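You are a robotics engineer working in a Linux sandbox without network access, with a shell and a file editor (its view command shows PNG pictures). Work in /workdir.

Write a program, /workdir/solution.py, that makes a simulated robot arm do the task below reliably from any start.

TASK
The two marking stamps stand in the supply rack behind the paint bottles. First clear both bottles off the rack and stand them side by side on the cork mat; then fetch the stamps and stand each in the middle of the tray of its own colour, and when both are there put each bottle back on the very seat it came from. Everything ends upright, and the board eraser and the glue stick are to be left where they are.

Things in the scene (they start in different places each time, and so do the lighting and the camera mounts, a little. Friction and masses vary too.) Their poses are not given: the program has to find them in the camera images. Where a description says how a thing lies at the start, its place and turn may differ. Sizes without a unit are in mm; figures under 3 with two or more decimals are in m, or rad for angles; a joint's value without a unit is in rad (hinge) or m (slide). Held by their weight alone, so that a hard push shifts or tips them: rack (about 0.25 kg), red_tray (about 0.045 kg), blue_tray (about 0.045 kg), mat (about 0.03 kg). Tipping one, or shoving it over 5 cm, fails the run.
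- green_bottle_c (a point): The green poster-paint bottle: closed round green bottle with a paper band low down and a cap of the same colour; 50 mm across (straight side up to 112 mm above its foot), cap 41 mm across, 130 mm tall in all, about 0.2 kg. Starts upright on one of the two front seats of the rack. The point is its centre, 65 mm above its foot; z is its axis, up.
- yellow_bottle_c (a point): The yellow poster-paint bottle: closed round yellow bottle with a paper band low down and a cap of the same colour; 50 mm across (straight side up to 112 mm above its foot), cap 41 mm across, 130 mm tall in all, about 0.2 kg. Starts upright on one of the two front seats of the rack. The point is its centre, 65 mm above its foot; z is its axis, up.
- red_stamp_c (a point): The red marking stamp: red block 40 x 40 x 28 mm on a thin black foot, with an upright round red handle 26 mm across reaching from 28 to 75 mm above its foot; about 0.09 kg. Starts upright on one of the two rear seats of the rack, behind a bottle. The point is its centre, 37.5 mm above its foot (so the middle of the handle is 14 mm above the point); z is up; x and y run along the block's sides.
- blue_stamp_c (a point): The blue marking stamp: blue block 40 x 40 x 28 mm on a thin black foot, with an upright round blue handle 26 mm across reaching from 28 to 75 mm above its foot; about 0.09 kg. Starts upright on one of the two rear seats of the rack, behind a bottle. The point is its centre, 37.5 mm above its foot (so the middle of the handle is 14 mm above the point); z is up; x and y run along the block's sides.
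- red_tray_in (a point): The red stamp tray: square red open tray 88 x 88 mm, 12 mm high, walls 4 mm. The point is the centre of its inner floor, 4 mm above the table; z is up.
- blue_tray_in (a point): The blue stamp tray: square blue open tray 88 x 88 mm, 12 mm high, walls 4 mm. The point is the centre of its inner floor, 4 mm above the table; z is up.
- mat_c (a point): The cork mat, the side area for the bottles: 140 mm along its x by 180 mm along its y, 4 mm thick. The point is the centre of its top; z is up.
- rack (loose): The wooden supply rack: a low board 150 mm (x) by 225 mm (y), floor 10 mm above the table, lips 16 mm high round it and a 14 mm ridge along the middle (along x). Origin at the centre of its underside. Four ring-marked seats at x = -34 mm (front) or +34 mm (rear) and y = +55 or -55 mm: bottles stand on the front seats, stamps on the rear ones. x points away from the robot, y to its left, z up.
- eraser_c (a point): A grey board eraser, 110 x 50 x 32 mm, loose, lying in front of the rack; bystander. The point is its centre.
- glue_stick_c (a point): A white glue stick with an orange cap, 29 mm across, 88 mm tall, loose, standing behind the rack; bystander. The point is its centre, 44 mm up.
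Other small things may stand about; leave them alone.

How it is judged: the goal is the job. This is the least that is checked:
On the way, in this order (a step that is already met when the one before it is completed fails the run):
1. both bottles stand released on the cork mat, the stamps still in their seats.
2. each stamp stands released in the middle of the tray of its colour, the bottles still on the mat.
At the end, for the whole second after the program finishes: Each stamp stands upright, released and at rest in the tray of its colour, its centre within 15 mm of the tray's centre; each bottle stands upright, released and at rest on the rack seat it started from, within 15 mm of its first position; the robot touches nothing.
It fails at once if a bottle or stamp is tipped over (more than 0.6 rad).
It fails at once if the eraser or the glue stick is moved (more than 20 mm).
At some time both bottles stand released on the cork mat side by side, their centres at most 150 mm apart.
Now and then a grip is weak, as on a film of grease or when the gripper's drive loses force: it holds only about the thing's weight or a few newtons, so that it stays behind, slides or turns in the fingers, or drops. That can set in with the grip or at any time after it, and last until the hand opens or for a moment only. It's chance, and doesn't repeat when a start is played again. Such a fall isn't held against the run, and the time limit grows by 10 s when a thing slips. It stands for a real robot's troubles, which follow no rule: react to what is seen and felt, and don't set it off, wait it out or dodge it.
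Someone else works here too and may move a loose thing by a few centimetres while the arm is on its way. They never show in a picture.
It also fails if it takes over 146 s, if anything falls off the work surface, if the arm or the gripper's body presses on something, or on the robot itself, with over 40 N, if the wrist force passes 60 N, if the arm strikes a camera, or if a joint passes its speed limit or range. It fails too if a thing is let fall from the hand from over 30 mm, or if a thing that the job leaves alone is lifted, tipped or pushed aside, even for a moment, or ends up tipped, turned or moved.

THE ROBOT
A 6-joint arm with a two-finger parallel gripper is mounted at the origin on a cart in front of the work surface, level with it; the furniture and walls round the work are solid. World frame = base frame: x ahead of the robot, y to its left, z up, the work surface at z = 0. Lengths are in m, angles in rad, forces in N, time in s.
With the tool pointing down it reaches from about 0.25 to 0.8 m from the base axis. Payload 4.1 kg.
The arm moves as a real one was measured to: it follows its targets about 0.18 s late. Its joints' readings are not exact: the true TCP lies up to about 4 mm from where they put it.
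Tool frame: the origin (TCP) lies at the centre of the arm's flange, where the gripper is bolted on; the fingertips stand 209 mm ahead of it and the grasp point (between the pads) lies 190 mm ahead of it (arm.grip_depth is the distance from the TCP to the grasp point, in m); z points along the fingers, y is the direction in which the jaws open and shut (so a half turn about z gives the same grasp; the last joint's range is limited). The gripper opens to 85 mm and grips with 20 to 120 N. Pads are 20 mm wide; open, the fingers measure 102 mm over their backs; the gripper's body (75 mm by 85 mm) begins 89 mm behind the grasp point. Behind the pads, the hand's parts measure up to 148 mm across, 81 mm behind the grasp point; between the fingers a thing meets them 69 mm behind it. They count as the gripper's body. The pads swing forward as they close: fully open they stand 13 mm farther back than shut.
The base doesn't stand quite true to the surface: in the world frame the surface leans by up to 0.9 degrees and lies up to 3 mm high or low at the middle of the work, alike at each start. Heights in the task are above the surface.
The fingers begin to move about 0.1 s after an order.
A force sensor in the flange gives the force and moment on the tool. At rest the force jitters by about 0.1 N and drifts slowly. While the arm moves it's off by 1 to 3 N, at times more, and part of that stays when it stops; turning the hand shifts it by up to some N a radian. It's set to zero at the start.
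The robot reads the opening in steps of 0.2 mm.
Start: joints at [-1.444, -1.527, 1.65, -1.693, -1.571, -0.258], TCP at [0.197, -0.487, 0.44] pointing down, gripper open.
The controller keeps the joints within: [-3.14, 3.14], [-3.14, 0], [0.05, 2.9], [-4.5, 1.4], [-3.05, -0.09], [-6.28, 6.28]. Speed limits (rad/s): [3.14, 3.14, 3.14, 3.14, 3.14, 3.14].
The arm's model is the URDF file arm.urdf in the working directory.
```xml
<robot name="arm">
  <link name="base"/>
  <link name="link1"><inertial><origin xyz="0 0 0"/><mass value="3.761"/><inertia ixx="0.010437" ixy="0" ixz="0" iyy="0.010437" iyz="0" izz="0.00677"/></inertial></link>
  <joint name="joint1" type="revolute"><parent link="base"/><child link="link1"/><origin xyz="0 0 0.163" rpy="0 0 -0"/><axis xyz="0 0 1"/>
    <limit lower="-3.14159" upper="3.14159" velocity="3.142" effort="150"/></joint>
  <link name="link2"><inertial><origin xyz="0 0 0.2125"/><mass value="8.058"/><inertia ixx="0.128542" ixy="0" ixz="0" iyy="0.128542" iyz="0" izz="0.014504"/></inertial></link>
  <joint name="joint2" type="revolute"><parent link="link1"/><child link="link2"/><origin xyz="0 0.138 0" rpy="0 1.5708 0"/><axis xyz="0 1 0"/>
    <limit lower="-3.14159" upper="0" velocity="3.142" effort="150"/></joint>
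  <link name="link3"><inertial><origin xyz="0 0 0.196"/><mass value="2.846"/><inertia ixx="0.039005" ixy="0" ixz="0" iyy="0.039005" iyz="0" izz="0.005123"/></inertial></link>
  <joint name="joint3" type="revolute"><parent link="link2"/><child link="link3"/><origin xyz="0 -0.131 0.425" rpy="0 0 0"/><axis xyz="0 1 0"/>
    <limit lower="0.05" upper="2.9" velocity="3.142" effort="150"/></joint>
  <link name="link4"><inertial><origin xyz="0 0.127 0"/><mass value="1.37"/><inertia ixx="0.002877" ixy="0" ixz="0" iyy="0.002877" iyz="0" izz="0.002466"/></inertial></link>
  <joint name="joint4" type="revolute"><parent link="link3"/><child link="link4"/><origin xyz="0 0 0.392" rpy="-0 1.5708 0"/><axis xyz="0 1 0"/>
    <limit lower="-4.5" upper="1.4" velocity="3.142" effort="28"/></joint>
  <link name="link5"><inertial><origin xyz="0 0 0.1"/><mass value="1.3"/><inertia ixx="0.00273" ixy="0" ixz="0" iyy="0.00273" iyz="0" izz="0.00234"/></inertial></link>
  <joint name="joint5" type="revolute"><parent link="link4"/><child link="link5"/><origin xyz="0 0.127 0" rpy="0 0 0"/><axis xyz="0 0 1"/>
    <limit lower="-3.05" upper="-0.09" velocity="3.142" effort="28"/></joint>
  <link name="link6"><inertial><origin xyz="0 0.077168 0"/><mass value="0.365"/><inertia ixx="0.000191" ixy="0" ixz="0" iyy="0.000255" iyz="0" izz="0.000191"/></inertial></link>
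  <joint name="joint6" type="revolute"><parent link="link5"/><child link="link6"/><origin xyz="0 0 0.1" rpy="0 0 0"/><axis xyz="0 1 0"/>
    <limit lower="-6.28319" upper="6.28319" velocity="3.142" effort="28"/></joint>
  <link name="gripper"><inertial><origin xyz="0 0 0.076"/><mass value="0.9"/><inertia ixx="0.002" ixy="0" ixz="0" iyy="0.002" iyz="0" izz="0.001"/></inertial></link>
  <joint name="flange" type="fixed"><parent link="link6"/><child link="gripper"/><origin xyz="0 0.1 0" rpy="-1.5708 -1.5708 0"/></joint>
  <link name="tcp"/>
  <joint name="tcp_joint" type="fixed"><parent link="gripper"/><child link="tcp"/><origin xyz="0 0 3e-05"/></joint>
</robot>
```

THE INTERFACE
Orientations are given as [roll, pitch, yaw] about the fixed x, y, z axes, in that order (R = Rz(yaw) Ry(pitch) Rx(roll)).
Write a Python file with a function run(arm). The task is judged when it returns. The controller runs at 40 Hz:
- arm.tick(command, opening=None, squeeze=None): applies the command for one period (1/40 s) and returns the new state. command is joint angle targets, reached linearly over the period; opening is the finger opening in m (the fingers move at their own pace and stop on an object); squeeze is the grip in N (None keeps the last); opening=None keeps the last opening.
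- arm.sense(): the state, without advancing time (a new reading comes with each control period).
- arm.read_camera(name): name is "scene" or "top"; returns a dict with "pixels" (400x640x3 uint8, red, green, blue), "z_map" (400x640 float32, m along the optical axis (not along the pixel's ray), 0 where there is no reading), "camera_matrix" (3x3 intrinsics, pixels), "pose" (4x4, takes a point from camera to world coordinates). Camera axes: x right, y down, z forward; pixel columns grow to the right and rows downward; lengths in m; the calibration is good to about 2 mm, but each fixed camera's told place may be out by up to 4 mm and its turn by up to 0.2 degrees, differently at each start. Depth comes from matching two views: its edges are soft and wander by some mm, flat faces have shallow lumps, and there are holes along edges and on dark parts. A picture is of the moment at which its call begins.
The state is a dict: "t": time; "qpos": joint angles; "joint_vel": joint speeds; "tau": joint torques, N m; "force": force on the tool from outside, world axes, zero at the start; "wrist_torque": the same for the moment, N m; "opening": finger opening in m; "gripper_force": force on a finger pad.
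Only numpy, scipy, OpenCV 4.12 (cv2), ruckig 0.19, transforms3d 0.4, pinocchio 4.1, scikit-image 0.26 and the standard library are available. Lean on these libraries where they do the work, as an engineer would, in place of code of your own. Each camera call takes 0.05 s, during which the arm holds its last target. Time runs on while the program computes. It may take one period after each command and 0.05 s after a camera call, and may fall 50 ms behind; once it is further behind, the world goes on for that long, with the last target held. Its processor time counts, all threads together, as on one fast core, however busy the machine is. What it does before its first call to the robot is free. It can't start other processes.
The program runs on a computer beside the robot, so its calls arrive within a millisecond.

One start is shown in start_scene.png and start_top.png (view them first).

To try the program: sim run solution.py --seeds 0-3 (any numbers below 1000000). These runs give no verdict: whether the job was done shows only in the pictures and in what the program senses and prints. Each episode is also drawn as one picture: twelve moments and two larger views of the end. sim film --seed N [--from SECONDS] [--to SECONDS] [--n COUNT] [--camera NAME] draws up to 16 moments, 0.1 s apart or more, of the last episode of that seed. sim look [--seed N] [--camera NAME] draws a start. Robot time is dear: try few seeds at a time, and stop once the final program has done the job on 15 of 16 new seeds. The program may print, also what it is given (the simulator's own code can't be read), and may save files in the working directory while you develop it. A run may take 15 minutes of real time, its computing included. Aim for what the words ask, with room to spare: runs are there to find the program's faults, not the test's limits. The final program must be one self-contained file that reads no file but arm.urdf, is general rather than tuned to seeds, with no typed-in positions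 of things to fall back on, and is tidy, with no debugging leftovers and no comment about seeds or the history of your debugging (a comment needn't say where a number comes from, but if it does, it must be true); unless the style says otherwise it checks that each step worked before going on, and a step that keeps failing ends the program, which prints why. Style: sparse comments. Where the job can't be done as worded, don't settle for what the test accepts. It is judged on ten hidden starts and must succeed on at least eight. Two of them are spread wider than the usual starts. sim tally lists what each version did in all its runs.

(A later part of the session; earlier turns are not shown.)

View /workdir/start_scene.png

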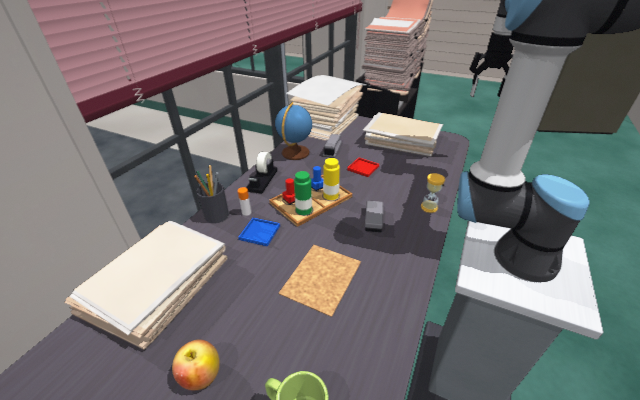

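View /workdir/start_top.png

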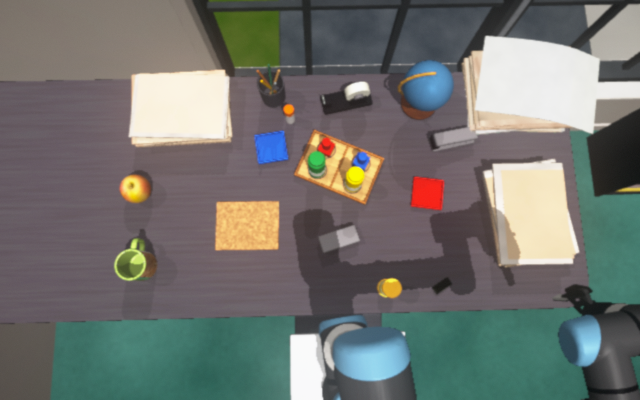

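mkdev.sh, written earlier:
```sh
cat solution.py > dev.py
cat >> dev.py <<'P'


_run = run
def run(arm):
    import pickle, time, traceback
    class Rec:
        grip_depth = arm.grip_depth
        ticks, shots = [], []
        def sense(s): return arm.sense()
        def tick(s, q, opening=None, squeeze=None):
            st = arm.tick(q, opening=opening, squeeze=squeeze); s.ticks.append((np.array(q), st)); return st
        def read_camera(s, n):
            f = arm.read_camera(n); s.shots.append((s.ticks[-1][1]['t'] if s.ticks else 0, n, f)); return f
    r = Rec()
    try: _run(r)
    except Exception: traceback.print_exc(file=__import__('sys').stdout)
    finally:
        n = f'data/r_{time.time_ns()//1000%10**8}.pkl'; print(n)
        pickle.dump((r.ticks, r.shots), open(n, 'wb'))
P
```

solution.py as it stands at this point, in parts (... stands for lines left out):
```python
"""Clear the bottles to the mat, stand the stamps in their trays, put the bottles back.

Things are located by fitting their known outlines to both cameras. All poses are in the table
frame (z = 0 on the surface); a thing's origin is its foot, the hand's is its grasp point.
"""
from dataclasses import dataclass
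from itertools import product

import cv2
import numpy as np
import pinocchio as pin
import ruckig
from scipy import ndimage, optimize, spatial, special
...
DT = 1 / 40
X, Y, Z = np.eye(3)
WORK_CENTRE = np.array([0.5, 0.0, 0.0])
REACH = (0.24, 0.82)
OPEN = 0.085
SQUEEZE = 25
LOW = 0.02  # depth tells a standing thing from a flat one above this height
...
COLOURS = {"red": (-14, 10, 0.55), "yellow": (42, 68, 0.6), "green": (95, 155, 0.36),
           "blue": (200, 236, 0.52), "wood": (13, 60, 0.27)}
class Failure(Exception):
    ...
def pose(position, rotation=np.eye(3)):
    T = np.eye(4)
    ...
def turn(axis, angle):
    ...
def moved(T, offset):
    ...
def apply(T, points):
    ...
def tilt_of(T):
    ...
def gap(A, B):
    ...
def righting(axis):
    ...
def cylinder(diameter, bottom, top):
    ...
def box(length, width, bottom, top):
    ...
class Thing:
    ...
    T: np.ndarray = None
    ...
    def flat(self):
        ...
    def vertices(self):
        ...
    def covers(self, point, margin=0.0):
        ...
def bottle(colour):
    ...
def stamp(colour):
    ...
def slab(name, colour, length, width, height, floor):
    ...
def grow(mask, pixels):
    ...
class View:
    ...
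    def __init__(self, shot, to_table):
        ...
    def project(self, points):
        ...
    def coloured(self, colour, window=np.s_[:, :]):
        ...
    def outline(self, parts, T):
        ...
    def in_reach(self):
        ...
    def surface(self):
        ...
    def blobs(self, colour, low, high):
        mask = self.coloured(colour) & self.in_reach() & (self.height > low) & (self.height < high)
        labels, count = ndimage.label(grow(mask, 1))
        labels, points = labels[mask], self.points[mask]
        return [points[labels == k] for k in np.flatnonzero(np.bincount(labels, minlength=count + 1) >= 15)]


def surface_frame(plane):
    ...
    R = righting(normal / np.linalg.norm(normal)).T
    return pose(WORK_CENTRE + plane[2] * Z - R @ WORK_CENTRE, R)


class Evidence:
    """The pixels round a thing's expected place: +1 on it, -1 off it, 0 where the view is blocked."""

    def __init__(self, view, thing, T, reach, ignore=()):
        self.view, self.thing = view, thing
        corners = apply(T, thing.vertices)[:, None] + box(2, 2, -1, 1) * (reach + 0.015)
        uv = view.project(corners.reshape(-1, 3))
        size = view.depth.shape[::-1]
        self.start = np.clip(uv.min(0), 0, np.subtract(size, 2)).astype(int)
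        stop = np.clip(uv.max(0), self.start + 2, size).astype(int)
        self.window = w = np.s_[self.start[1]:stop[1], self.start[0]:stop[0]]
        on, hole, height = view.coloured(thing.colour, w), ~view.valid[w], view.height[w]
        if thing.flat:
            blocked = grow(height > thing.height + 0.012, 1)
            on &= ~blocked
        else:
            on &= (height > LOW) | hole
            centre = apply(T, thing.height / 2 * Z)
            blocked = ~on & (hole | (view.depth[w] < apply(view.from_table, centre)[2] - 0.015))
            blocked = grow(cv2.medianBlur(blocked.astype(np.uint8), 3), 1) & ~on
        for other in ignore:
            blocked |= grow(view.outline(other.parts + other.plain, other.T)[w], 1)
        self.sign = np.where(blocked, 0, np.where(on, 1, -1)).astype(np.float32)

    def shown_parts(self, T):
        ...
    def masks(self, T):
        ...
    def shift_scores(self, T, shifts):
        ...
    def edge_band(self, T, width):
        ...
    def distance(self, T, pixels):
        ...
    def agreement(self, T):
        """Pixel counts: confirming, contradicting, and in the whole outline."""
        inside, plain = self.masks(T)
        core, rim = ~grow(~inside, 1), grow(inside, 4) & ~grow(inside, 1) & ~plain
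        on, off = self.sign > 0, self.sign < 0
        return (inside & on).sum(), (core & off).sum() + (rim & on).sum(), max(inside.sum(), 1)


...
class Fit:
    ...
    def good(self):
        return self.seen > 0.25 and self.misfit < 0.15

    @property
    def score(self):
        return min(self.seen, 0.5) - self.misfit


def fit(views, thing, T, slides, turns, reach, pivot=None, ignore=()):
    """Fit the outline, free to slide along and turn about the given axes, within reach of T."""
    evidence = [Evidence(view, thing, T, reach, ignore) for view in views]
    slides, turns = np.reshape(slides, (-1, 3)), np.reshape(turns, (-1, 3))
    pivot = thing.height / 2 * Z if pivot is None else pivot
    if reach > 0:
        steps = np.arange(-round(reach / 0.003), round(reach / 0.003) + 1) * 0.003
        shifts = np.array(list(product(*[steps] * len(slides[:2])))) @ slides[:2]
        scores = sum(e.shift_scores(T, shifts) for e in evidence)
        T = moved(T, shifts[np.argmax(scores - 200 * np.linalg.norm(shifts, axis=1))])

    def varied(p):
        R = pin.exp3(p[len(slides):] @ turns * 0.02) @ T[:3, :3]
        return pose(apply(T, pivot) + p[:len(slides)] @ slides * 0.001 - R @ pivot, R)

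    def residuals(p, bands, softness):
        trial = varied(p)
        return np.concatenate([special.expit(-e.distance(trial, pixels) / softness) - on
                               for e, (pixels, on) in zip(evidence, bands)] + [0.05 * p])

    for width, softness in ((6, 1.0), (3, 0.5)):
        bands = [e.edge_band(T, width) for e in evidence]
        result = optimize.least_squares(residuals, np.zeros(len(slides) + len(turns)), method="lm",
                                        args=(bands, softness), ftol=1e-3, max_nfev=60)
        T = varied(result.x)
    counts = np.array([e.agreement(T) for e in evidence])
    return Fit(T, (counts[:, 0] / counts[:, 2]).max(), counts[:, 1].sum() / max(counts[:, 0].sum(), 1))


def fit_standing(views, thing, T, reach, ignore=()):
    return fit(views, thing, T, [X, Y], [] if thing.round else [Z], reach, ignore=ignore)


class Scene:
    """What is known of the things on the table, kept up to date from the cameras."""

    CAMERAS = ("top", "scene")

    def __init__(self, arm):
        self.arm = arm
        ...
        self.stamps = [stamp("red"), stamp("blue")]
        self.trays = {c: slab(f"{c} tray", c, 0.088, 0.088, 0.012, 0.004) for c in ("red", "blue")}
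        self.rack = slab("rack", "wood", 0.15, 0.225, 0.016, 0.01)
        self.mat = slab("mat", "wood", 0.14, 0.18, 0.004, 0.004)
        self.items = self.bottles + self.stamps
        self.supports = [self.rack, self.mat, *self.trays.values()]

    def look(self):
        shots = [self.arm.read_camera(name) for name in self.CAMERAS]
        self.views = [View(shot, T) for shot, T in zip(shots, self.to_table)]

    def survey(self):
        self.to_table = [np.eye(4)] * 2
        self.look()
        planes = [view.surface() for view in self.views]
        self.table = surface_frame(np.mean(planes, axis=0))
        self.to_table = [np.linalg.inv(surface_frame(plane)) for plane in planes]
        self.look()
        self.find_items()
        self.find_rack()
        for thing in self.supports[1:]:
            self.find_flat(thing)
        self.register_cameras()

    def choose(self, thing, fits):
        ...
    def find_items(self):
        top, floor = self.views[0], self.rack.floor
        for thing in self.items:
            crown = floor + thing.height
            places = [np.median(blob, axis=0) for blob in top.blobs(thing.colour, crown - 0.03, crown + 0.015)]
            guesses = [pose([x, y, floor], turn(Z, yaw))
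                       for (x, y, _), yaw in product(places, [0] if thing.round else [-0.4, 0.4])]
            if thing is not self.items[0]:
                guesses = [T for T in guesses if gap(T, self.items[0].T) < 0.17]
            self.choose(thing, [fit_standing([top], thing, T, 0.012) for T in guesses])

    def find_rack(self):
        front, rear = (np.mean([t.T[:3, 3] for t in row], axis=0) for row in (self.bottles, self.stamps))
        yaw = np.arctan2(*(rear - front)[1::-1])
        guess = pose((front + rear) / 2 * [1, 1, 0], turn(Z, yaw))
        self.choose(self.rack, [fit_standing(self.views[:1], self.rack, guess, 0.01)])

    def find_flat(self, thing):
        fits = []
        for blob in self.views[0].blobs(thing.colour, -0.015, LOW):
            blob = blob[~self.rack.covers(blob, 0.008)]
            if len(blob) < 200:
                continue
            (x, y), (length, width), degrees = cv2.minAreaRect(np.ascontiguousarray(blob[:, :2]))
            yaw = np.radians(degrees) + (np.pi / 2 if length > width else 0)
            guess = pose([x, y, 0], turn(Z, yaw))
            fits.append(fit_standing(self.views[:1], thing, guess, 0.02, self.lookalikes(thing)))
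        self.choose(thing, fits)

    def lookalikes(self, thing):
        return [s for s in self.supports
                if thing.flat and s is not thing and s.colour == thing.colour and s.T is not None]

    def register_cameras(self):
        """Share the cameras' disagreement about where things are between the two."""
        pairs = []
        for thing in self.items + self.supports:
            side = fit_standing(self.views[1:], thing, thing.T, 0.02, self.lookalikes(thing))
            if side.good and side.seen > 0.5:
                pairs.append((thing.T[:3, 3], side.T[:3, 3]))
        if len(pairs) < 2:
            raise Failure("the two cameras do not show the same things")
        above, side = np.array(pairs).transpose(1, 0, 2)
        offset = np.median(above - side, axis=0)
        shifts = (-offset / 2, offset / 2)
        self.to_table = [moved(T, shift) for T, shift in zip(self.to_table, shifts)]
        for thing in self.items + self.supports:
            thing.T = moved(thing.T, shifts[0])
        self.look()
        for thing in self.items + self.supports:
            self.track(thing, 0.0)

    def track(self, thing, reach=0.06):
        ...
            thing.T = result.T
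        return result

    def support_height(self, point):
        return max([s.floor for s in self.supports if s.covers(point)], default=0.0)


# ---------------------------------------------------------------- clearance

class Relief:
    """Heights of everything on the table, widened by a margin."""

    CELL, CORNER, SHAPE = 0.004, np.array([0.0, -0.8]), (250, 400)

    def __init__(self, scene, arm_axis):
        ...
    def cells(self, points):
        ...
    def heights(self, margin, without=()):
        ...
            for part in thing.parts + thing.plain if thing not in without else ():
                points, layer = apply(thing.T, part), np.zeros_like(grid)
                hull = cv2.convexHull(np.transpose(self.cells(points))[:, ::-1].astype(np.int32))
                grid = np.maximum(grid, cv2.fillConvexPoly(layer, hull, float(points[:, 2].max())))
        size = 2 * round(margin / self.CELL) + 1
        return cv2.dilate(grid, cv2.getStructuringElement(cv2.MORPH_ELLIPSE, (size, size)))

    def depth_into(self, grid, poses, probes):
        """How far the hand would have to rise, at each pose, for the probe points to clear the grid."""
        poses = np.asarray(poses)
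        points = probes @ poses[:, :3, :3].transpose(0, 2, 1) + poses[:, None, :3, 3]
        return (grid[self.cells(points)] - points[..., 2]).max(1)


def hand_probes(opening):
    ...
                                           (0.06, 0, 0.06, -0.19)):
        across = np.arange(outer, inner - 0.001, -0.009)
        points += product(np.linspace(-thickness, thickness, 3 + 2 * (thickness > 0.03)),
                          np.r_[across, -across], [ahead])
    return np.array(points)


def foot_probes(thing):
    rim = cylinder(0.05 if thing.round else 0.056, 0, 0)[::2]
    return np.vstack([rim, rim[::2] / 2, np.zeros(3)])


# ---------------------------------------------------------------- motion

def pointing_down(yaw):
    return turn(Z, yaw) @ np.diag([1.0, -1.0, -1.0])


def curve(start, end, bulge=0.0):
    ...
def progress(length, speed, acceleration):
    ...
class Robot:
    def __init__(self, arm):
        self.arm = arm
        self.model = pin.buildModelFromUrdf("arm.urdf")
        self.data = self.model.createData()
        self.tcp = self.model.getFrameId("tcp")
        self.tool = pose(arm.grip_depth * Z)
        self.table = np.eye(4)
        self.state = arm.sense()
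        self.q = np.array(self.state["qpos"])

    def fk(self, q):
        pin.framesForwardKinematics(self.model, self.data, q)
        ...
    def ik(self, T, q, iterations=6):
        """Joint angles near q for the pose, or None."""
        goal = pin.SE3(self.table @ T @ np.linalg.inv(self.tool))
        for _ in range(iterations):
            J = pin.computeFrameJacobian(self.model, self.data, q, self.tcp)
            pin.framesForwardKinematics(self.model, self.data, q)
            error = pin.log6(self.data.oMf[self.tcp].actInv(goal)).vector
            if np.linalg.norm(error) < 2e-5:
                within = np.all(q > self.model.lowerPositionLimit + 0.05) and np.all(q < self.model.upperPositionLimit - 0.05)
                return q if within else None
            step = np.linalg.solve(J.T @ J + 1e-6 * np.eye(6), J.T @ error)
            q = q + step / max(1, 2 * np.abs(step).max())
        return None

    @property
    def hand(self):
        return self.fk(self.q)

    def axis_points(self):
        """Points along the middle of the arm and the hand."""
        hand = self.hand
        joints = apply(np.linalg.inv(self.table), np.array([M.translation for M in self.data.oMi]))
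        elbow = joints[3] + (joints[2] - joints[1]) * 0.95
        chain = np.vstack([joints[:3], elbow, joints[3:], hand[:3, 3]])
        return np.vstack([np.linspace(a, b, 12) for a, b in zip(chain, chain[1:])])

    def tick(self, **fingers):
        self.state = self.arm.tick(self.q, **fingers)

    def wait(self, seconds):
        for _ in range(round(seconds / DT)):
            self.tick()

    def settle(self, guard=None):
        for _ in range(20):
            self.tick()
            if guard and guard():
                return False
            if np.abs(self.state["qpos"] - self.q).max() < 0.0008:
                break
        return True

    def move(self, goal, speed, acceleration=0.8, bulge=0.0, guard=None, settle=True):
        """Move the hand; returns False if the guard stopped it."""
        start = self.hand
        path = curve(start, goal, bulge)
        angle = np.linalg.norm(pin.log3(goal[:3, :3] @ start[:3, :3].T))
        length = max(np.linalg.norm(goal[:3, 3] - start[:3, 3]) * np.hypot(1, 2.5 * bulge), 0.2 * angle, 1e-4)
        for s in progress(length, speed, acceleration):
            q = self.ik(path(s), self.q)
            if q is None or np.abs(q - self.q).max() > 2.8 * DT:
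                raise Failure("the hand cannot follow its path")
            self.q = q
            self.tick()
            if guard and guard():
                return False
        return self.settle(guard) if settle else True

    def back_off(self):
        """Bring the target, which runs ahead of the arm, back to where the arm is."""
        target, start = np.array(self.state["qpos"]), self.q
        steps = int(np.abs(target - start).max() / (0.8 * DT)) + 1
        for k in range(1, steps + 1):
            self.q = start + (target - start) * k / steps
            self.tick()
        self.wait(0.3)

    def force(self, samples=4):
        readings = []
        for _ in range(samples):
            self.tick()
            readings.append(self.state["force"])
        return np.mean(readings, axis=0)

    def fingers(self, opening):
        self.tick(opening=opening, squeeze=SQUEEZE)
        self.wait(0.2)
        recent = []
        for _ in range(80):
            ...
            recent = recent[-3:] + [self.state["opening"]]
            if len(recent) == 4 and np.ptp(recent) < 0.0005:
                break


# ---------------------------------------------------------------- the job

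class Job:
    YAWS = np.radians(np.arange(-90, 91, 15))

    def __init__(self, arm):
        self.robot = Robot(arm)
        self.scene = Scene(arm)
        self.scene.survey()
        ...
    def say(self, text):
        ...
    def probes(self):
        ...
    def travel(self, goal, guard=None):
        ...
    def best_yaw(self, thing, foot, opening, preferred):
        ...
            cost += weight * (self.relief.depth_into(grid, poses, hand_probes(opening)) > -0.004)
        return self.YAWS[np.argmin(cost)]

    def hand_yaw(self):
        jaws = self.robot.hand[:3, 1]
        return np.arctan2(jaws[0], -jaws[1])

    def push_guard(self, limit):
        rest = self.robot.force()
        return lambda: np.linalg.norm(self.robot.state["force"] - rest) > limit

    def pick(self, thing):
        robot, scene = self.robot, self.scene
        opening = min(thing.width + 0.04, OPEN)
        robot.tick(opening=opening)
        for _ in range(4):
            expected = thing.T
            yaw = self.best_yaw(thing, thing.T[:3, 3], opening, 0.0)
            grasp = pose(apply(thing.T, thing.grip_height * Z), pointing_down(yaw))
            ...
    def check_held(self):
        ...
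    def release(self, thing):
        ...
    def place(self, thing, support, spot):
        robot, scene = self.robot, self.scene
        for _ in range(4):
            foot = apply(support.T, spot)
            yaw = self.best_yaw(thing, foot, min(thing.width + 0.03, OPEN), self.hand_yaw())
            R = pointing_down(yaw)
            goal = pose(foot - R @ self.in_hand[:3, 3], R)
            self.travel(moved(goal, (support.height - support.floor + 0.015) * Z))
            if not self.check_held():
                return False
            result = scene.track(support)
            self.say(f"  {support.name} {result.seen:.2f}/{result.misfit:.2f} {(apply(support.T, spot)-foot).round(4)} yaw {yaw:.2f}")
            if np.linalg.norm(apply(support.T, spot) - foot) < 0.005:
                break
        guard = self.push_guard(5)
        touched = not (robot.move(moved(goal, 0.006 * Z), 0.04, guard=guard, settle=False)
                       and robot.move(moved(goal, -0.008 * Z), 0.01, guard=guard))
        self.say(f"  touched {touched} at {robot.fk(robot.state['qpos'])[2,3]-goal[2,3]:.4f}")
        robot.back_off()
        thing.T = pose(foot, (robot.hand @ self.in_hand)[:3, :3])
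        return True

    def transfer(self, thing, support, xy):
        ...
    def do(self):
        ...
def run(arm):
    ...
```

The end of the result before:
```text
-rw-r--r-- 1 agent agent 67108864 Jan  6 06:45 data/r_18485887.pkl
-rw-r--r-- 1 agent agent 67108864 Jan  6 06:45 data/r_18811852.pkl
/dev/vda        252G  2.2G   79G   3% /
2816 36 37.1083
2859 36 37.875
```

```bash
cd /workdir; cat > pl.py <<'E'
import pickle,sys,numpy as np,cv2,solution as S
class A:
    grip_depth=.1897
    def sense(s): return dict(qpos=np.zeros(6))
R=S.Robot(A())
ticks=pickle.load(open(sys.argv[1],'rb'))[0];t0,t1=map(float,sys.argv[2:4])
ticks=[k for k in ticks if t0<=k[1]['t']<=t1]
t=np.array([k[1]['t'] for k in ticks]);g=lambda n:np.array([k[1][n] for k in ticks])
C=np.array([R.fk(k[0])[:3,3] for k in ticks]);M=np.array([R.fk(k[1]['qpos'])[:3,3] for k in ticks])
def panel(Y,name):
    Y=np.reshape(Y,(len(t),-1));im=np.full((190,1600,3),255,'u1');lo,hi=Y.min(),Y.max()+1e-6
    for s in np.arange(np.ceil(t0),t1,1 if t1-t0<30 else 5):
        x=int((s-t0)/(t1-t0)*1600);cv2.line(im,(x,0),(x,190),(220,)*3);cv2.putText(im,f'{s:.0f}',(x,186),0,.4,(0,0,0))
    for y,c in zip(Y.T,[(0,0,255),(0,160,0),(255,0,0)]):
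        cv2.polylines(im,[np.c_[(t-t0)/(t1-t0)*1600,175-(y-lo)/(hi-lo)*160].astype('i4')],0,c)
    cv2.putText(im,f'{name} {lo:.4f}..{hi:.4f}',(5,12),0,.5,(0,0,0));return im
cv2.imwrite('m.png',np.vstack([panel(np.c_[C[:,2],M[:,2]],'z'),panel(M[:,:2],'xy'),panel(g('force'),'F'),panel(g('wrist_torque'),'M'),panel(g('opening'),'open'),panel(g('gripper_force'),'gf')]))
E
python pl.py data/r_18811852.pkl 12 38
```

View /workdir/m.png

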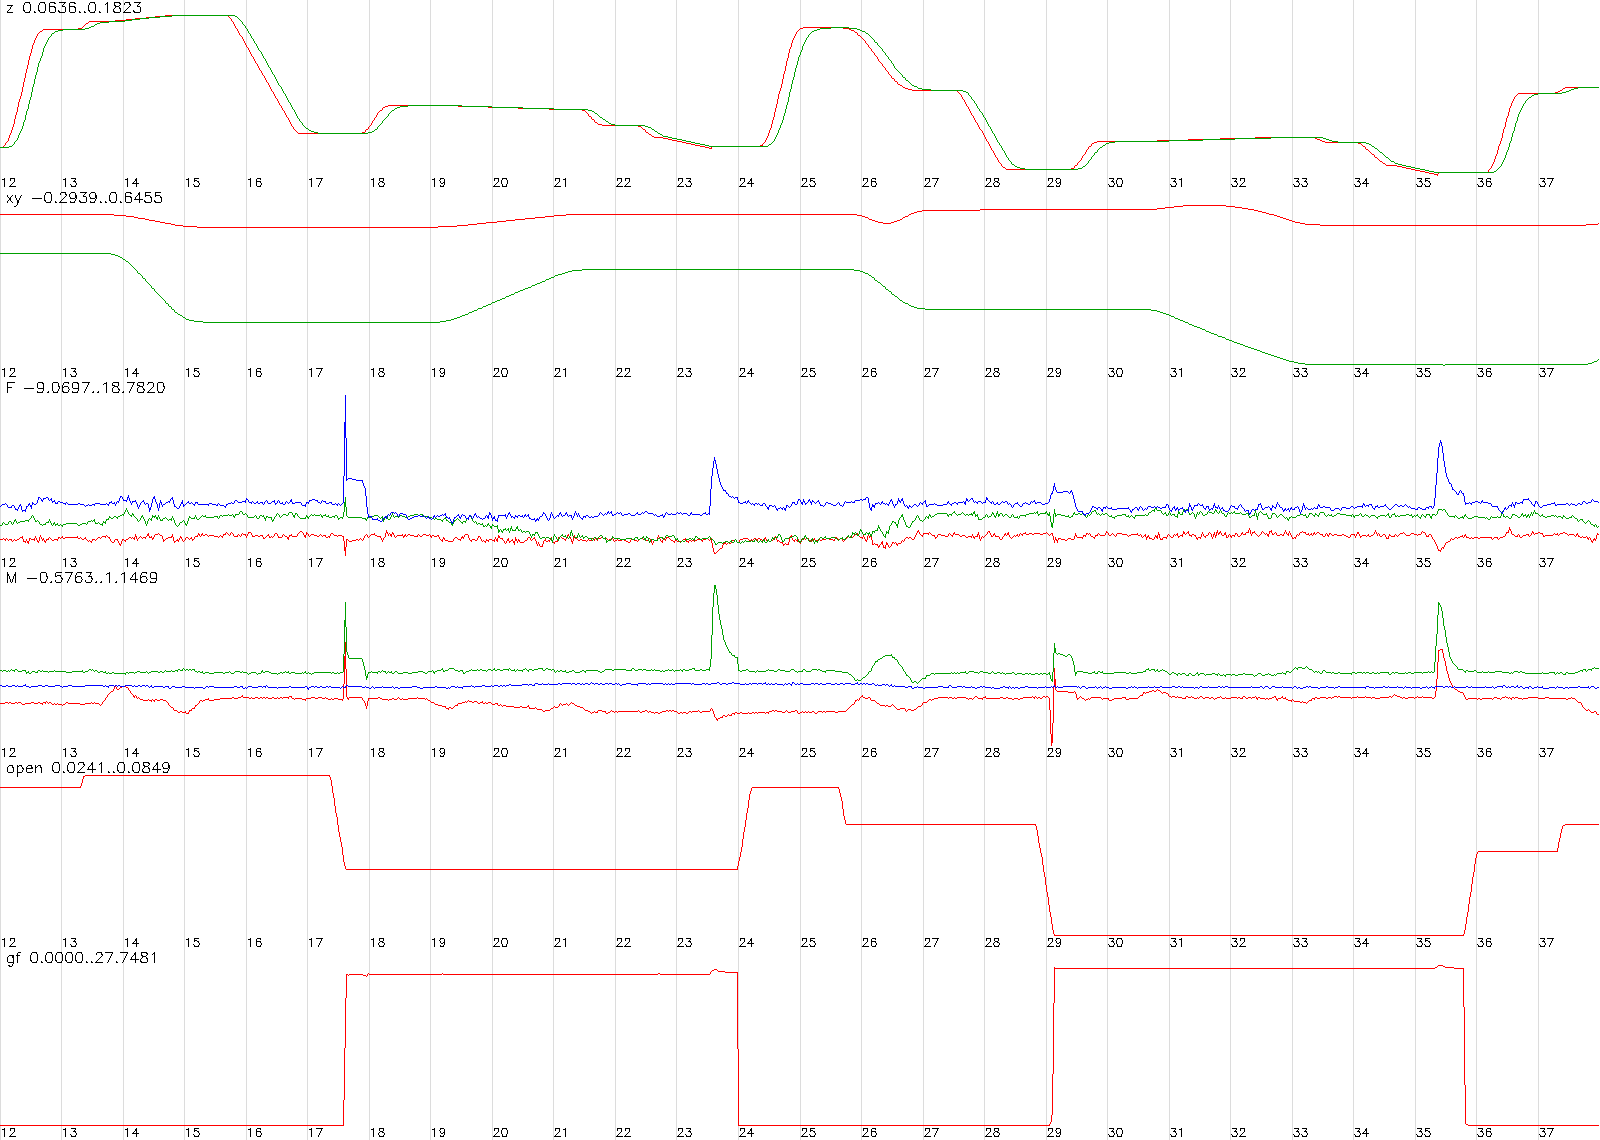

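```bash
cd /workdir; python - <<'E'
s=open('solution.py').read()
def rep(a,b):
    global s
    assert s.count(a)==1,(s.count(a),a); s=s.replace(a,b)
rep("from dataclasses import dataclass\nfrom itertools import product","from collections import deque\nfrom dataclasses import dataclass\nfrom itertools import count, product")
rep('''        labels, count = ndimage.label(grow(mask, 1))
        labels, points = labels[mask], self.points[mask]
        return [points[labels == k] for k in np.flatnonzero(np.bincount(labels, minlength=count + 1) >= 15)]
''','''        labels, points = ndimage.label(grow(mask, 1))[0][mask], self.points[mask]
        return [points[labels == k] for k in np.flatnonzero(np.bincount(labels) >= 15)]

    def sees_through(self, point):
        u, v = np.maximum(np.rint(self.project(point)).astype(int), 1)
        depths = self.depth[v - 1:v + 2, u - 1:u + 2]
        return depths.size > 0 and depths.min() > apply(self.from_table, point)[2] + 0.01
''')
rep("def __init__(self, view, thing, T, reach, ignore=()):","def __init__(self, view, thing, T, reach, alike):")
rep('''        if thing.flat:
            blocked = grow(height > thing.height + 0.012, 1)
            on &= ~blocked
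''','''        self.doubtful = np.zeros_like(on)
        for other in alike:
            self.doubtful |= grow(view.outline(other.parts, other.T)[w], 1)
        if thing.flat:
            blocked = grow(height > thing.height + 0.012, 1) | self.doubtful
''')
rep('''        for other in ignore:
            blocked |= grow(view.outline(other.parts + other.plain, other.T)[w], 1)
''','')
rep("(rim & on).sum(), max","(rim & on & ~self.doubtful).sum(), max")
rep("pivot=None, ignore=()):","alike, pivot=None):")
rep("Evidence(view, thing, T, reach, ignore)","Evidence(view, thing, T, reach, alike)")
a=s.index("    return Fit(T, (counts"); b=s.index("class Scene:")
s=s[:a]+'''    misfit = counts[:, 1].sum() / max(counts[:, 0].sum(), 20)
    if not thing.flat:
        misfit += any(view.sees_through(apply(T, share * thing.height * Z))
                      for view, share in product(views, (0.25, 0.8)))
    return Fit(T, (counts[:, 0] / counts[:, 2]).max(), misfit)


'''+s[b:]
rep('''    def look(self):
        shots = [self.arm.read_camera(name) for name in self.CAMERAS]
        self.views = [View(shot, T) for shot, T in zip(shots, self.to_table)]
''','''    def shoot(self, camera):
        return View(self.arm.read_camera(camera), self.to_table[self.CAMERAS.index(camera)])

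    def look(self):
        self.views = [self.shoot(camera) for camera in self.CAMERAS]

    def alike(self, thing):
        return [s for s in self.supports if s is not thing and s.colour == thing.colour and s.T is not None]

    def fit_resting(self, views, thing, T, reach):
        return fit(views, thing, T, [X, Y], [] if thing.round and tilt_of(T) < 0.1 else [Z], reach, self.alike(thing))
''')
rep("fit_standing([top], thing, T, 0.012)","self.fit_resting([top], thing, T, 0.012)")
rep("fit_standing(self.views[:1], self.rack","self.fit_resting(self.views[:1], self.rack")
rep("fit_standing(self.views[:1], thing, guess, 0.02, self.lookalikes(thing))","self.fit_resting(self.views[:1], thing, guess, 0.02)")
rep("fit_standing(self.views[1:], thing, thing.T, 0.02, self.lookalikes(thing))","self.fit_resting(self.views[1:], thing, thing.T, 0.02)")
a=s.index("    def lookalikes"); b=s.index("    def register_cameras"); s=s[:a]+s[b:]
a=s.index("        self.look()\n        for thing in self.items + self.supports:\n            self.track(thing, 0.0)"); b=s.index("# ---------------------------------------------------------------- clearance")
s=s[:a]+'''        self.refresh()

    def support_height(self, point):
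        return max([s.floor for s in self.supports if s.covers(point)], default=0.0)

    def standing(self, T):
        """The upright pose on whatever lies under T."""
        return pose([*T[:2, 3], self.support_height(T[:3, 3])], righting(T[:3, 2]) @ T[:3, :3])

    def track(self, thing):
        result = self.fit_resting(self.views, thing, thing.T, 0.06)
        if not thing.flat and tilt_of(thing.T) < 0.01:
            rested = self.standing(result.T)
            if abs(rested[2, 3] - result.T[2, 3]) > 0.001:
                result = self.fit_resting(self.views, thing, rested, 0.015)
        # The rack is often half hidden, so small apparent shifts of it are not believed.
        if result.good and (thing is not self.rack or gap(result.T, thing.T) > 0.008):
            thing.T = result.T
        return result

    def refresh(self, skip=None):
        self.look()
        self.fits = {thing: self.track(thing) for thing in self.supports + self.items if thing is not skip}

    def search(self, thing):
        """Find a thing that is not where it was expected, whether it stands, leans or lies."""
        places = [np.median(blob, axis=0) for blob in self.views[0].blobs(thing.colour, LOW, 0.16)]
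        places.sort(key=lambda place: np.linalg.norm(place - thing.T[:3, 3]))
        alike, middle = self.alike(thing), thing.parts[0].mean(0)
        for place in places[:3]:
            guesses = [self.standing(pose(place, turn(Z, yaw))) for yaw in (-0.4, 0.4)]
            best = max((self.fit_resting(self.views, thing, T, 0.03) for T in guesses), key=lambda f: f.score)
            if best.misfit > 0.05 or not best.good:
                fits = [fit(self.views, thing, best.T, [X, Y, Z], [X, Y, Z], 0, alike)]
                centre = np.array([*place[:2], self.support_height(place) + thing.radius])
                for heading in np.arange(8) * np.pi / 4:
                    R = turn(Z, heading) @ turn(Y, np.pi / 2)
                    fits.append(fit(self.views, thing, pose(centre - R @ middle, R), [X, Y, Z], [Z, R[:, 1]], 0.015, alike))
                other = max(fits, key=lambda f: f.score)
                best = other if other.score > best.score + 0.03 else best
            if best.seen > 0.3 and best.misfit < 0.25:
                thing.T = best.T
                return
        raise Failure(f"lost the {thing.name}")


'''+s[b:]
a=s.index("def foot_probes"); b=s.index("# ---------------------------------------------------------------- motion")
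s=s[:a]+s[b:]
rep('''    def depth_into(''','''    def level_places(self, thing):
        """Points of the table and the mat where the thing could stand, with room for the hand."""
        foot = self.heights(thing.radius + 0.018, without=[thing])
        lowest = ndimage.minimum_filter(self.heights(0, without=[thing]), round(2 * thing.radius / self.CELL) + 3)
        free = (foot == lowest) & (foot < 0.005) & (self.heights(0.065, without=[thing]) < 0.04)
        places = np.c_[np.argwhere(free) * self.CELL + self.CORNER, foot[free]]
        radius = np.linalg.norm(places[:, :2], axis=1)
        return places[(radius > 0.33) & (radius < 0.75) & (places[:, 0] > 0.28)]

    def depth_into(''')
rep('''                within = np.all(q > self.model.lowerPositionLimit + 0.05) and np.all(q < self.model.upperPositionLimit - 0.05)
                return q if within else None
''','''                room = np.minimum(q - self.model.lowerPositionLimit, self.model.upperPositionLimit - q)
                return q if room.min() > 0.05 else None
''')
rep('''    def axis_points(self):
        """Points along the middle of the arm and the hand."""
        hand = self.hand
''','''    @property
    def measured_hand(self):
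        return self.fk(np.array(self.state["qpos"]))

    def axis_points(self, q):
        """Points along the middle of the arm and the hand, twelve to a link."""
        hand = self.fk(q)
''')
rep("(0.8 * DT)) + 1","(1.6 * DT)) + 1")
rep('''    def force(self, samples=4):
        readings = []
        for _ in range(samples):
            self.tick()
            readings.append(self.state["force"])
        return np.mean(readings, axis=0)
''','''    def push_guard(self, limit):
        rest = np.mean(list(self.forces)[-4:], axis=0)
        return lambda: np.linalg.norm(self.state["force"] - rest) > limit

    def bumped(self):
        return np.linalg.norm(self.state["force"] - np.mean(self.forces, axis=0)) > 5
''')
rep('''        self.state = self.arm.tick(self.q, **fingers)
''','''        self.state = self.arm.tick(self.q, **fingers)
        self.forces.append(self.state["force"])
''')
rep('''        self.q = np.array(self.state["qpos"])

''','''        self.q = np.array(self.state["qpos"])
        self.forces = deque([self.state["force"]], maxlen=16)

''')
rep('''        """Move the hand; returns False if the guard stopped it."""
        start = self.hand
''','''        """Move the hand; returns False if the guard stopped it."""
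        finished = self.follow(goal, speed, acceleration, bulge, guard) and (not settle or self.settle(guard))
        if not finished:
            self.back_off()
        return finished

    def follow(self, goal, speed, acceleration, bulge, guard):
        start = self.hand
''')
rep("        return self.settle(guard) if settle else True\n","        return True\n")
rep("def settle(self, guard=None):","def settle(self, guard):")
a=s.index("class Job:")
s=s[:a]+'''def now_and_then(check, ticks=12):
    calls = count(1)
    return lambda: next(calls) % ticks == 0 and check()


@dataclass
class Goal:
    thing: Thing
    support: Thing
    xy: tuple  # in the support's frame

    @property
    def foot(self):
        return apply(self.support.T, np.array([*self.xy, self.support.floor]))

    @property
    def error(self):
        return np.linalg.norm(self.foot[:2] - self.thing.T[:2, 3])

    @property
    def met(self):
        return self.error < 0.009 and tilt_of(self.thing.T) < 0.1


class Job:
    TURNS = np.radians(np.arange(-90, 91, 15))
    ATTEMPTS = 6

    def __init__(self, arm):
        self.robot = Robot(arm)
        self.scene = Scene(arm)
        self.scene.survey()
        self.robot.table = self.scene.table
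        self.relief = Relief(self.scene, self.robot.axis_points(self.robot.q))
        self.home = self.robot.hand
        self.held = None
        self.in_hand = None  # pose of the held thing in the hand's frame
        self.grip_opening = None

    def say(self, text):
        print(f"{self.robot.state['t']:5.1f} s: {text}")

    # Getting about

    def travel(self, goal, guard=None, margin=0.012, clearance=0.015):
        """Go to the pose by the route that needs the least climbing."""
        robot, start = self.robot, self.robot.hand
        probes, speed, acceleration = hand_probes(robot.state["opening"]), 0.4, 1.0
        if self.held:
            probes, speed, acceleration = np.vstack([probes, apply(self.in_hand, self.held.vertices)]), 0.16, 0.4
        grid = self.relief.heights(margin, without=[self.held])
        samples = np.linspace(0, 1, int(gap(start, goal) / 0.012) + 12)
        routes = []
        for bulge in (0, -0.1, 0.1, -0.2, 0.2, -0.3, 0.3, -0.45, 0.45):
            poses = np.array(list(map(curve(start, goal, bulge), samples)))
            radius = np.linalg.norm(poses[:, :2, 3], axis=1)
            overreach = max(min(0.33, *radius[[0, -1]]) - radius.min(), radius.max() - max(0.72, *radius[[0, -1]]))
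            level = (poses[:, 2, 3] + self.relief.depth_into(grid, poses, probes)).max() + clearance
            routes.append((max(level, goal[2, 3]) + 0.04 * abs(bulge) + 5 * max(overreach, 0), level, bulge))
        _, level, bulge = min(routes)
        begin, end = (moved(T, max(level - T[2, 3], 0) * Z) for T in (start, goal))
        return (robot.move(begin, speed, acceleration, guard=guard, settle=False)
                and robot.move(end, speed, acceleration, bulge, guard=guard, settle=False)
                and robot.move(goal, speed, acceleration, guard=guard))

    def roomiest(self, thing, poses, costs, opening):
        """Of the hand poses round a thing, the one that best keeps hand and arm clear of the rest."""
        costs, probes = np.array(costs, float), hand_probes(opening)
        for margin, weight in ((0, 10), (0.004, 3), (0.008, 1), (0.012, 0.4), (0.02, 0.1)):
            depth = self.relief.depth_into(self.relief.heights(margin, without=[thing]), poses, probes)
            costs += weight * np.clip(depth / 0.004 + 1, 0, 1)
            if margin == 0:
                costs[depth > 0.012] = np.inf
        grid = self.relief.heights(0.06, without=[thing])
        for k in np.argsort(costs)[:np.isfinite(costs).sum()]:
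            q = self.robot.ik(poses[k], self.robot.q, 40)
            if q is not None and self.robot.ik(moved(poses[k], 0.1 * Z), q, 20) is not None:
                wrist = self.robot.axis_points(q)[-60:-12]
                if self.relief.depth_into(grid, [np.eye(4)], wrist)[0] < -0.06:
                    return poses[k]
        raise Failure(f"no room for the hand at the {thing.name}")

    def relocate(self, thing):
        """Take the arm out of the cameras' way and find the thing afresh."""
        self.say(f"standing back to look for the {thing.name}")
        bearing = max(np.arctan2(*thing.T[1::-1, 3]) - 0.9, np.arctan2(*self.home[1::-1, 3]))
        self.robot.move(moved(self.robot.hand, max(0.2 - self.robot.hand[2, 3], 0) * Z), 0.3, settle=False)
        self.travel(pose([0.48 * np.cos(bearing), 0.48 * np.sin(bearing), self.home[2, 3]], pointing_down(bearing)))
        self.scene.refresh()
        result = self.scene.fits[thing]
        if not result.good or result.misfit > 0.05:
            self.scene.search(thing)

    # Picking up

    def grasp_pose(self, thing, opening):
        axis, point = thing.T[:3, 2], apply(thing.T, thing.grip_height * Z)
        if tilt_of(thing.T) < 0.6:
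            poses = [pose(point, righting(axis).T @ pointing_down(yaw)) for yaw in self.TURNS]
            return self.roomiest(thing, poses, 0.1 * np.abs(self.TURNS), opening)
        # A fallen thing is taken aslant, so that the hand is still above it once it is upright.
        point[2] = max(point[2], self.scene.support_height(point) + 0.028)
        heading = np.arctan2(axis[1], axis[0])
        yaw = (heading + np.pi / 2) % np.pi - np.pi / 2
        leans = np.radians([45, 35, 25, 15])
        poses = [pose(point, turn(turn(Z, heading) @ Y, lean) @ pointing_down(yaw)) for lean in leans]
        return self.roomiest(thing, poses, -leans, opening)

    def above(self, thing, hand):
        top = apply(thing.T, thing.vertices)[:, 2].max()
        return moved(hand, max(top + 0.032 - hand[2, 3], 0.03) * Z)

    def has_moved(self, thing):
        result = self.scene.fit_resting([self.scene.shoot("scene")], thing, thing.T, 0.05)
        return result.good and gap(result.T, thing.T) > 0.009

    def pick(self, thing):
        robot, scene = self.robot, self.scene
        opening = min(thing.width + 0.045, OPEN)
        robot.tick(opening=opening)
        for _ in range(self.ATTEMPTS):
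            planned, grasp = thing.T, self.grasp_pose(thing, opening)
            self.travel(self.above(thing, grasp))
            scene.refresh()
            if scene.fits[thing].misfit > 0.25:
                self.relocate(thing)
                continue
            if gap(thing.T, planned) > 0.005:
                self.say(f"the {thing.name} has moved")
                continue
            grasp = moved(grasp, apply(thing.T, thing.grip_height * Z) - apply(planned, thing.grip_height * Z))
            pushed, watch = robot.push_guard(7), now_and_then(lambda: self.has_moved(thing))
            if robot.move(grasp, 0.07, guard=lambda: pushed() or watch()) and not self.has_moved(thing):
                return self.close_on(thing)
            self.say(f"the way down to the {thing.name} was not clear")
            robot.move(self.above(thing, robot.hand), 0.15)
        raise Failure(f"cannot get the hand round the {thing.name}")

    def close_on(self, thing):
        robot, scene = self.robot, self.scene
        robot.fingers(0.0)
        self.grip_opening = robot.state["opening"]
        if abs(self.grip_opening - thing.width) > 0.006 or not self.grip_firm():
            self.say(f"no firm grip on the {thing.name}")
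            return False
        scene.look()
        centred = fit(scene.views, thing, thing.T, [robot.hand[:3, 1]], [], 0.009, scene.alike(thing))
        if centred.good:
            thing.T = centred.T
        self.held, self.in_hand = thing, np.linalg.inv(robot.hand) @ thing.T
        return True

    # Carrying

    def grip_firm(self):
        state = self.robot.state
        return state["gripper_force"] > 0.5 * SQUEEZE and abs(state["opening"] - self.grip_opening) < 0.002

    def shift_in_hand(self, views):
        """The held thing's new pose in the hand if it has visibly slid or turned, else None."""
        thing, hand = self.held, self.robot.measured_hand
        T, pivot = hand @ self.in_hand, np.linalg.inv(self.in_hand)[:3, 3]
        result = fit(views, thing, T, [T[:3, 2]], [hand[:3, 1]], 0.045, self.scene.alike(thing), pivot)
        slid = (hand[:3, 3] - apply(result.T, pivot)) @ T[:3, 2]
        turned = np.linalg.norm(pin.log3(result.T[:3, :3] @ T[:3, :3].T))
        if result.seen < 0.2 or result.misfit > 0.25 or (slid < 0.007 and turned < 0.22):
            return None
        return np.linalg.inv(hand) @ (result.T if turned > 0.15 else moved(T, -slid * T[:3, 2]))

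    def carry_guard(self):
        watch = now_and_then(lambda: self.shift_in_hand([self.scene.shoot("scene")]) is not None)
        return lambda: not self.grip_firm() or self.robot.bumped() or watch()

    def has_slipped(self):
        self.scene.refresh(skip=self.held)
        shifted = self.shift_in_hand(self.scene.views)
        if shifted is not None:
            self.in_hand = shifted
        return shifted is not None or not self.grip_firm()

    def placing_pose(self, foot):
        """The hand pose that stands the held thing upright at foot."""
        hand = self.robot.hand
        upright = righting((hand @ self.in_hand)[:3, 2]) @ hand[:3, :3]
        turns = self.TURNS if -upright[2, 2] > 0.9 else 1.9 * self.TURNS
        rotations = [turn(Z, angle) @ upright for angle in turns]
        poses = [pose(foot - R @ self.in_hand[:3, 3], R) for R in rotations]
        return self.roomiest(self.held, poses, 0.1 * np.abs(turns), self.release_opening(self.held))

    def touch_down(self, hand):
        robot = self.robot
        touched = robot.push_guard(4)
        if robot.hand[2, 3] < hand[2, 3] + 0.006 or robot.move(moved(hand, 0.006 * Z), 0.04, guard=touched, settle=False):
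            robot.move(moved(hand, -0.008 * Z), 0.01, guard=touched)

    def carry(self, goal):
        thing, robot = goal.thing, self.robot
        fallen = tilt_of(thing.T) > 0.6
        places = [goal.foot] if fallen else [goal.foot, self.scene.standing(thing.T)[:3, 3]]
        robot.move(moved(robot.hand, (0.05 if fallen else 0.02) * Z), 0.08, 0.4, guard=lambda: not self.grip_firm())
        if self.has_slipped():
            return self.set_down(places)
        if fallen:
            return self.set_down([])
        for _ in range(self.ATTEMPTS):
            foot = goal.foot
            hand = self.placing_pose(foot)
            hover = moved(hand, (goal.support.height - goal.support.floor + 0.015) * Z)
            arrived = self.travel(hover, self.carry_guard())
            if self.has_slipped():
                return self.set_down([goal.foot] + places[1:])
            if arrived and np.linalg.norm(goal.foot - foot) < 0.005:
                self.touch_down(moved(hand, goal.foot - foot))
                foot = goal.foot
                self.scene.look()
                self.scene.track(goal.support)
                if np.linalg.norm(goal.foot - foot) < 0.008:
                    return
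            self.say(f"the {goal.support.name} has moved" if arrived else "the carry was interrupted")
        self.set_down(places[1:])

    def set_down(self, places):
        """Stand the held thing on the nearest level place, to be gripped anew."""
        thing, robot = self.held, self.robot
        if robot.state["opening"] < 0.5 * thing.width:
            self.say(f"the {thing.name} has dropped")
            return
        self.say(f"setting the {thing.name} down to grip it anew")
        here = (robot.hand @ self.in_hand)[:3, 3]
        places = np.vstack([self.relief.level_places(thing), *places])
        hand = self.placing_pose(places[np.argmin(np.linalg.norm((places - here)[:, :2], axis=1))])
        height = np.clip(here[2] - (hand @ self.in_hand)[2, 3], 0, 0.02)
        self.travel(moved(hand, height * Z), lambda: robot.state["opening"] < 0.5 * thing.width,
                    margin=0.004, clearance=0.002)
        if robot.state["opening"] > 0.5 * thing.width:
            self.touch_down(hand)

    @staticmethod
    def release_opening(thing):
        return min(thing.width + 0.03, OPEN)

    def let_go(self, thing):
        robot = self.robot
        if self.held:
            thing.T = self.scene.standing(robot.hand @ self.in_hand)
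        self.held = None
        robot.fingers(self.release_opening(thing))
        robot.move(self.above(thing, robot.hand), 0.2)
        self.scene.refresh()
        if not self.scene.fits[thing].good:
            self.relocate(thing)

    # The steps

    def transfer(self, goal):
        thing = goal.thing
        for _ in range(self.ATTEMPTS):
            if self.pick(thing):
                self.carry(goal)
            self.let_go(thing)
            if goal.met:
                self.say(f"the {thing.name} stands on the {goal.support.name}, {1000 * goal.error:.0f} mm from its mark")
                return
        raise Failure(f"could not stand the {thing.name} on the {goal.support.name}")

    def achieve(self, goals):
        for goal in goals * 2:
            if not goal.met:
                self.transfer(goal)
        if not all(goal.met for goal in goals):
            raise Failure("things do not stay where they are put")

    def do(self):
        scene, rack, mat = self.scene, self.scene.rack, self.scene.mat
        bottles = sorted(scene.bottles, key=lambda b: gap(b.T, mat.T))
        seats = [Goal(b, rack, apply(np.linalg.inv(rack.T), b.T[:3, 3])[:2]) for b in bottles]
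        far = np.copysign(0.048, (mat.T[:3, 3] - rack.T[:3, 3]) @ mat.T[:3, 1])
        self.achieve([Goal(bottles[0], mat, (0, far)), Goal(bottles[1], mat, (0, -far))])
        self.achieve([Goal(s, scene.trays[s.colour], (0, 0))
                      for s in sorted(scene.stamps, key=lambda s: gap(s.T, scene.trays[s.colour].T))])
        self.achieve(seats[::-1])
        self.say("done")


def run(arm):
    try:
        Job(arm).do()
    except Failure as reason:
        print(f"Stopped: {reason}")
'''
open('solution.py','w').write(s)
E
cat > devtail.py <<'P'


_run = run
def run(arm):
    import pickle, time, traceback, sys
    class Rec:
        grip_depth = arm.grip_depth
        ticks, shots, log = [], [], []
        def now(s): return s.ticks[-1][1]['t'] if s.ticks else 0
        def sense(s): return arm.sense()
        def tick(s, q, opening=None, squeeze=None):
            st = arm.tick(q, opening=opening, squeeze=squeeze); s.ticks.append((np.array(q), st)); return st
        def read_camera(s, n):
            f = arm.read_camera(n); s.shots.append((s.now(), n, f)); return f
    r = Rec()
    global fit
    _fit = fit
    def fit(views, thing, T, slides, turns, reach, alike, pivot=None):
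        o = _fit(views, thing, T, slides, turns, reach, alike, pivot)
        c = thing.grip_height * Z
        r.log.append(f"{r.now():6.2f} {sys._getframe(1).f_code.co_name:14s} {thing.name:14s} v{len(views)} seen {o.seen:.2f} mis {o.misfit:.2f} d {((apply(o.T,c)-apply(T,c))*1000).round(1)} tilt {tilt_of(o.T):.2f} at {o.T[:3,3].round(3)}")
        return o
    try: _run(r)
    except Exception: traceback.print_exc(file=sys.stdout)
    finally:
        n = f'data/r_{time.time_ns()//1000%10**8}'; print(n)
        open(n + '.log', 'w').write('\n'.join(r.log))
        pickle.dump((r.ticks, []), open(n + '.pkl', 'wb'))
        for k in range(0, len(r.shots), 30): pickle.dump(r.shots[k:k+30], open(f'{n}.s{k:03d}', 'wb'))
P
echo 'cat solution.py devtail.py > dev.py' > mkdev.sh; sh mkdev.sh; time sim run dev.py --seeds 2-5
```

```text
seed 2: ran (80.7 s, 2.85 s of it while the program computed)
  peaks (forces smoothed over 0.04 s; joint_speed as a share of its limit): {'wrist_N': 11.54, 'joint_speed': 0.62}; upsets: ['mat was moved 19 mm at 8.4 s']
  printed:
     11.1 s: the mat has moved
     15.7 s: the yellow bottle stands on the mat, 1 mm from its mark
     29.2 s: the green bottle stands on the mat, 5 mm from its mark
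     40.9 s: the blue stamp stands on the blue tray, 1 mm from its mark
     52.9 s: the red stamp stands on the red tray, 6 mm from its mark
     66.4 s: the green bottle stands on the rack, 1 mm from its mark
     79.0 s: the yellow bottle stands on the rack, 2 mm from its mark
     79.0 s: done
    data/r_1802248
seed 3: ran (79.04 s, 2.59 s of it while the program computed)
  peaks (forces smoothed over 0.04 s; joint_speed as a share of its limit): {'wrist_N': 11.78, 'joint_speed': 0.5}; upsets: ['mat was moved 25 mm at 1.5 s']
  printed:
     13.7 s: the yellow bottle stands on the mat, 3 mm from its mark
     26.8 s: the green bottle stands on the mat, 1 mm from its mark
     38.9 s: the blue stamp stands on the blue tray, 1 mm from its mark
     51.2 s: the red stamp stands on the red tray, 2 mm from its mark
     64.5 s: the green bottle stands on the rack, 1 mm from its mark
     77.2 s: the yellow bottle stands on the rack, 5 mm from its mark
     77.2 s: done
    data/r_18925235
seed 4: ran (97.17 s, 2.79 s of it while the program computed)
  peaks (forces smoothed over 0.04 s; joint_speed as a share of its limit): {'wrist_N': 11.5, 'joint_speed': 0.48}
  printed:
     15.4 s: the yellow bottle stands on the mat, 4 mm from its mark
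     30.5 s: the green bottle stands on the mat, 3 mm from its mark
     43.0 s: the blue stamp stands on the blue tray, 2 mm from its mark
     55.4 s: the red stamp stands on the red tray, 1 mm from its mark
     66.5 s: setting the green bottle down to grip it anew
     80.6 s: the green bottle stands on the rack, 3 mm from its mark
     95.5 s: the yellow bottle stands on the rack, 3 mm from its mark
     95.5 s: done
    data/r_32875774
seed 5: ran (78.77 s, 2.79 s of it while the program computed)
  peaks (forces smoothed over 0.04 s; joint_speed as a share of its limit): {'wrist_N': 11.59, 'joint_speed': 0.48}
  printed:
     14.5 s: the yellow bottle stands on the mat, 1 mm from its mark
     27.8 s: the green bottle stands on the mat, 5 mm from its mark
     39.7 s: the blue stamp stands on the blue tray, 3 mm from its mark
     51.2 s: the red stamp stands on the red tray, 0 mm from its mark
     64.2 s: the green bottle stands on the rack, 2 mm from its mark
     77.2 s: the yellow bottle stands on the rack, 2 mm from its mark
     77.2 s: done
    data/r_59317301
seed 2 drawn, picture: /workdir/pics/film_14_2.png
seed 3 drawn, picture: /workdir/pics/film_14_3.png
seed 4 drawn, picture: /workdir/pics/film_14_4.png
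seed 5 drawn, picture: /workdir/pics/film_14_5.png
4 run

real	7m25.582s
user	0m0.039s
sys	0m0.014s
```

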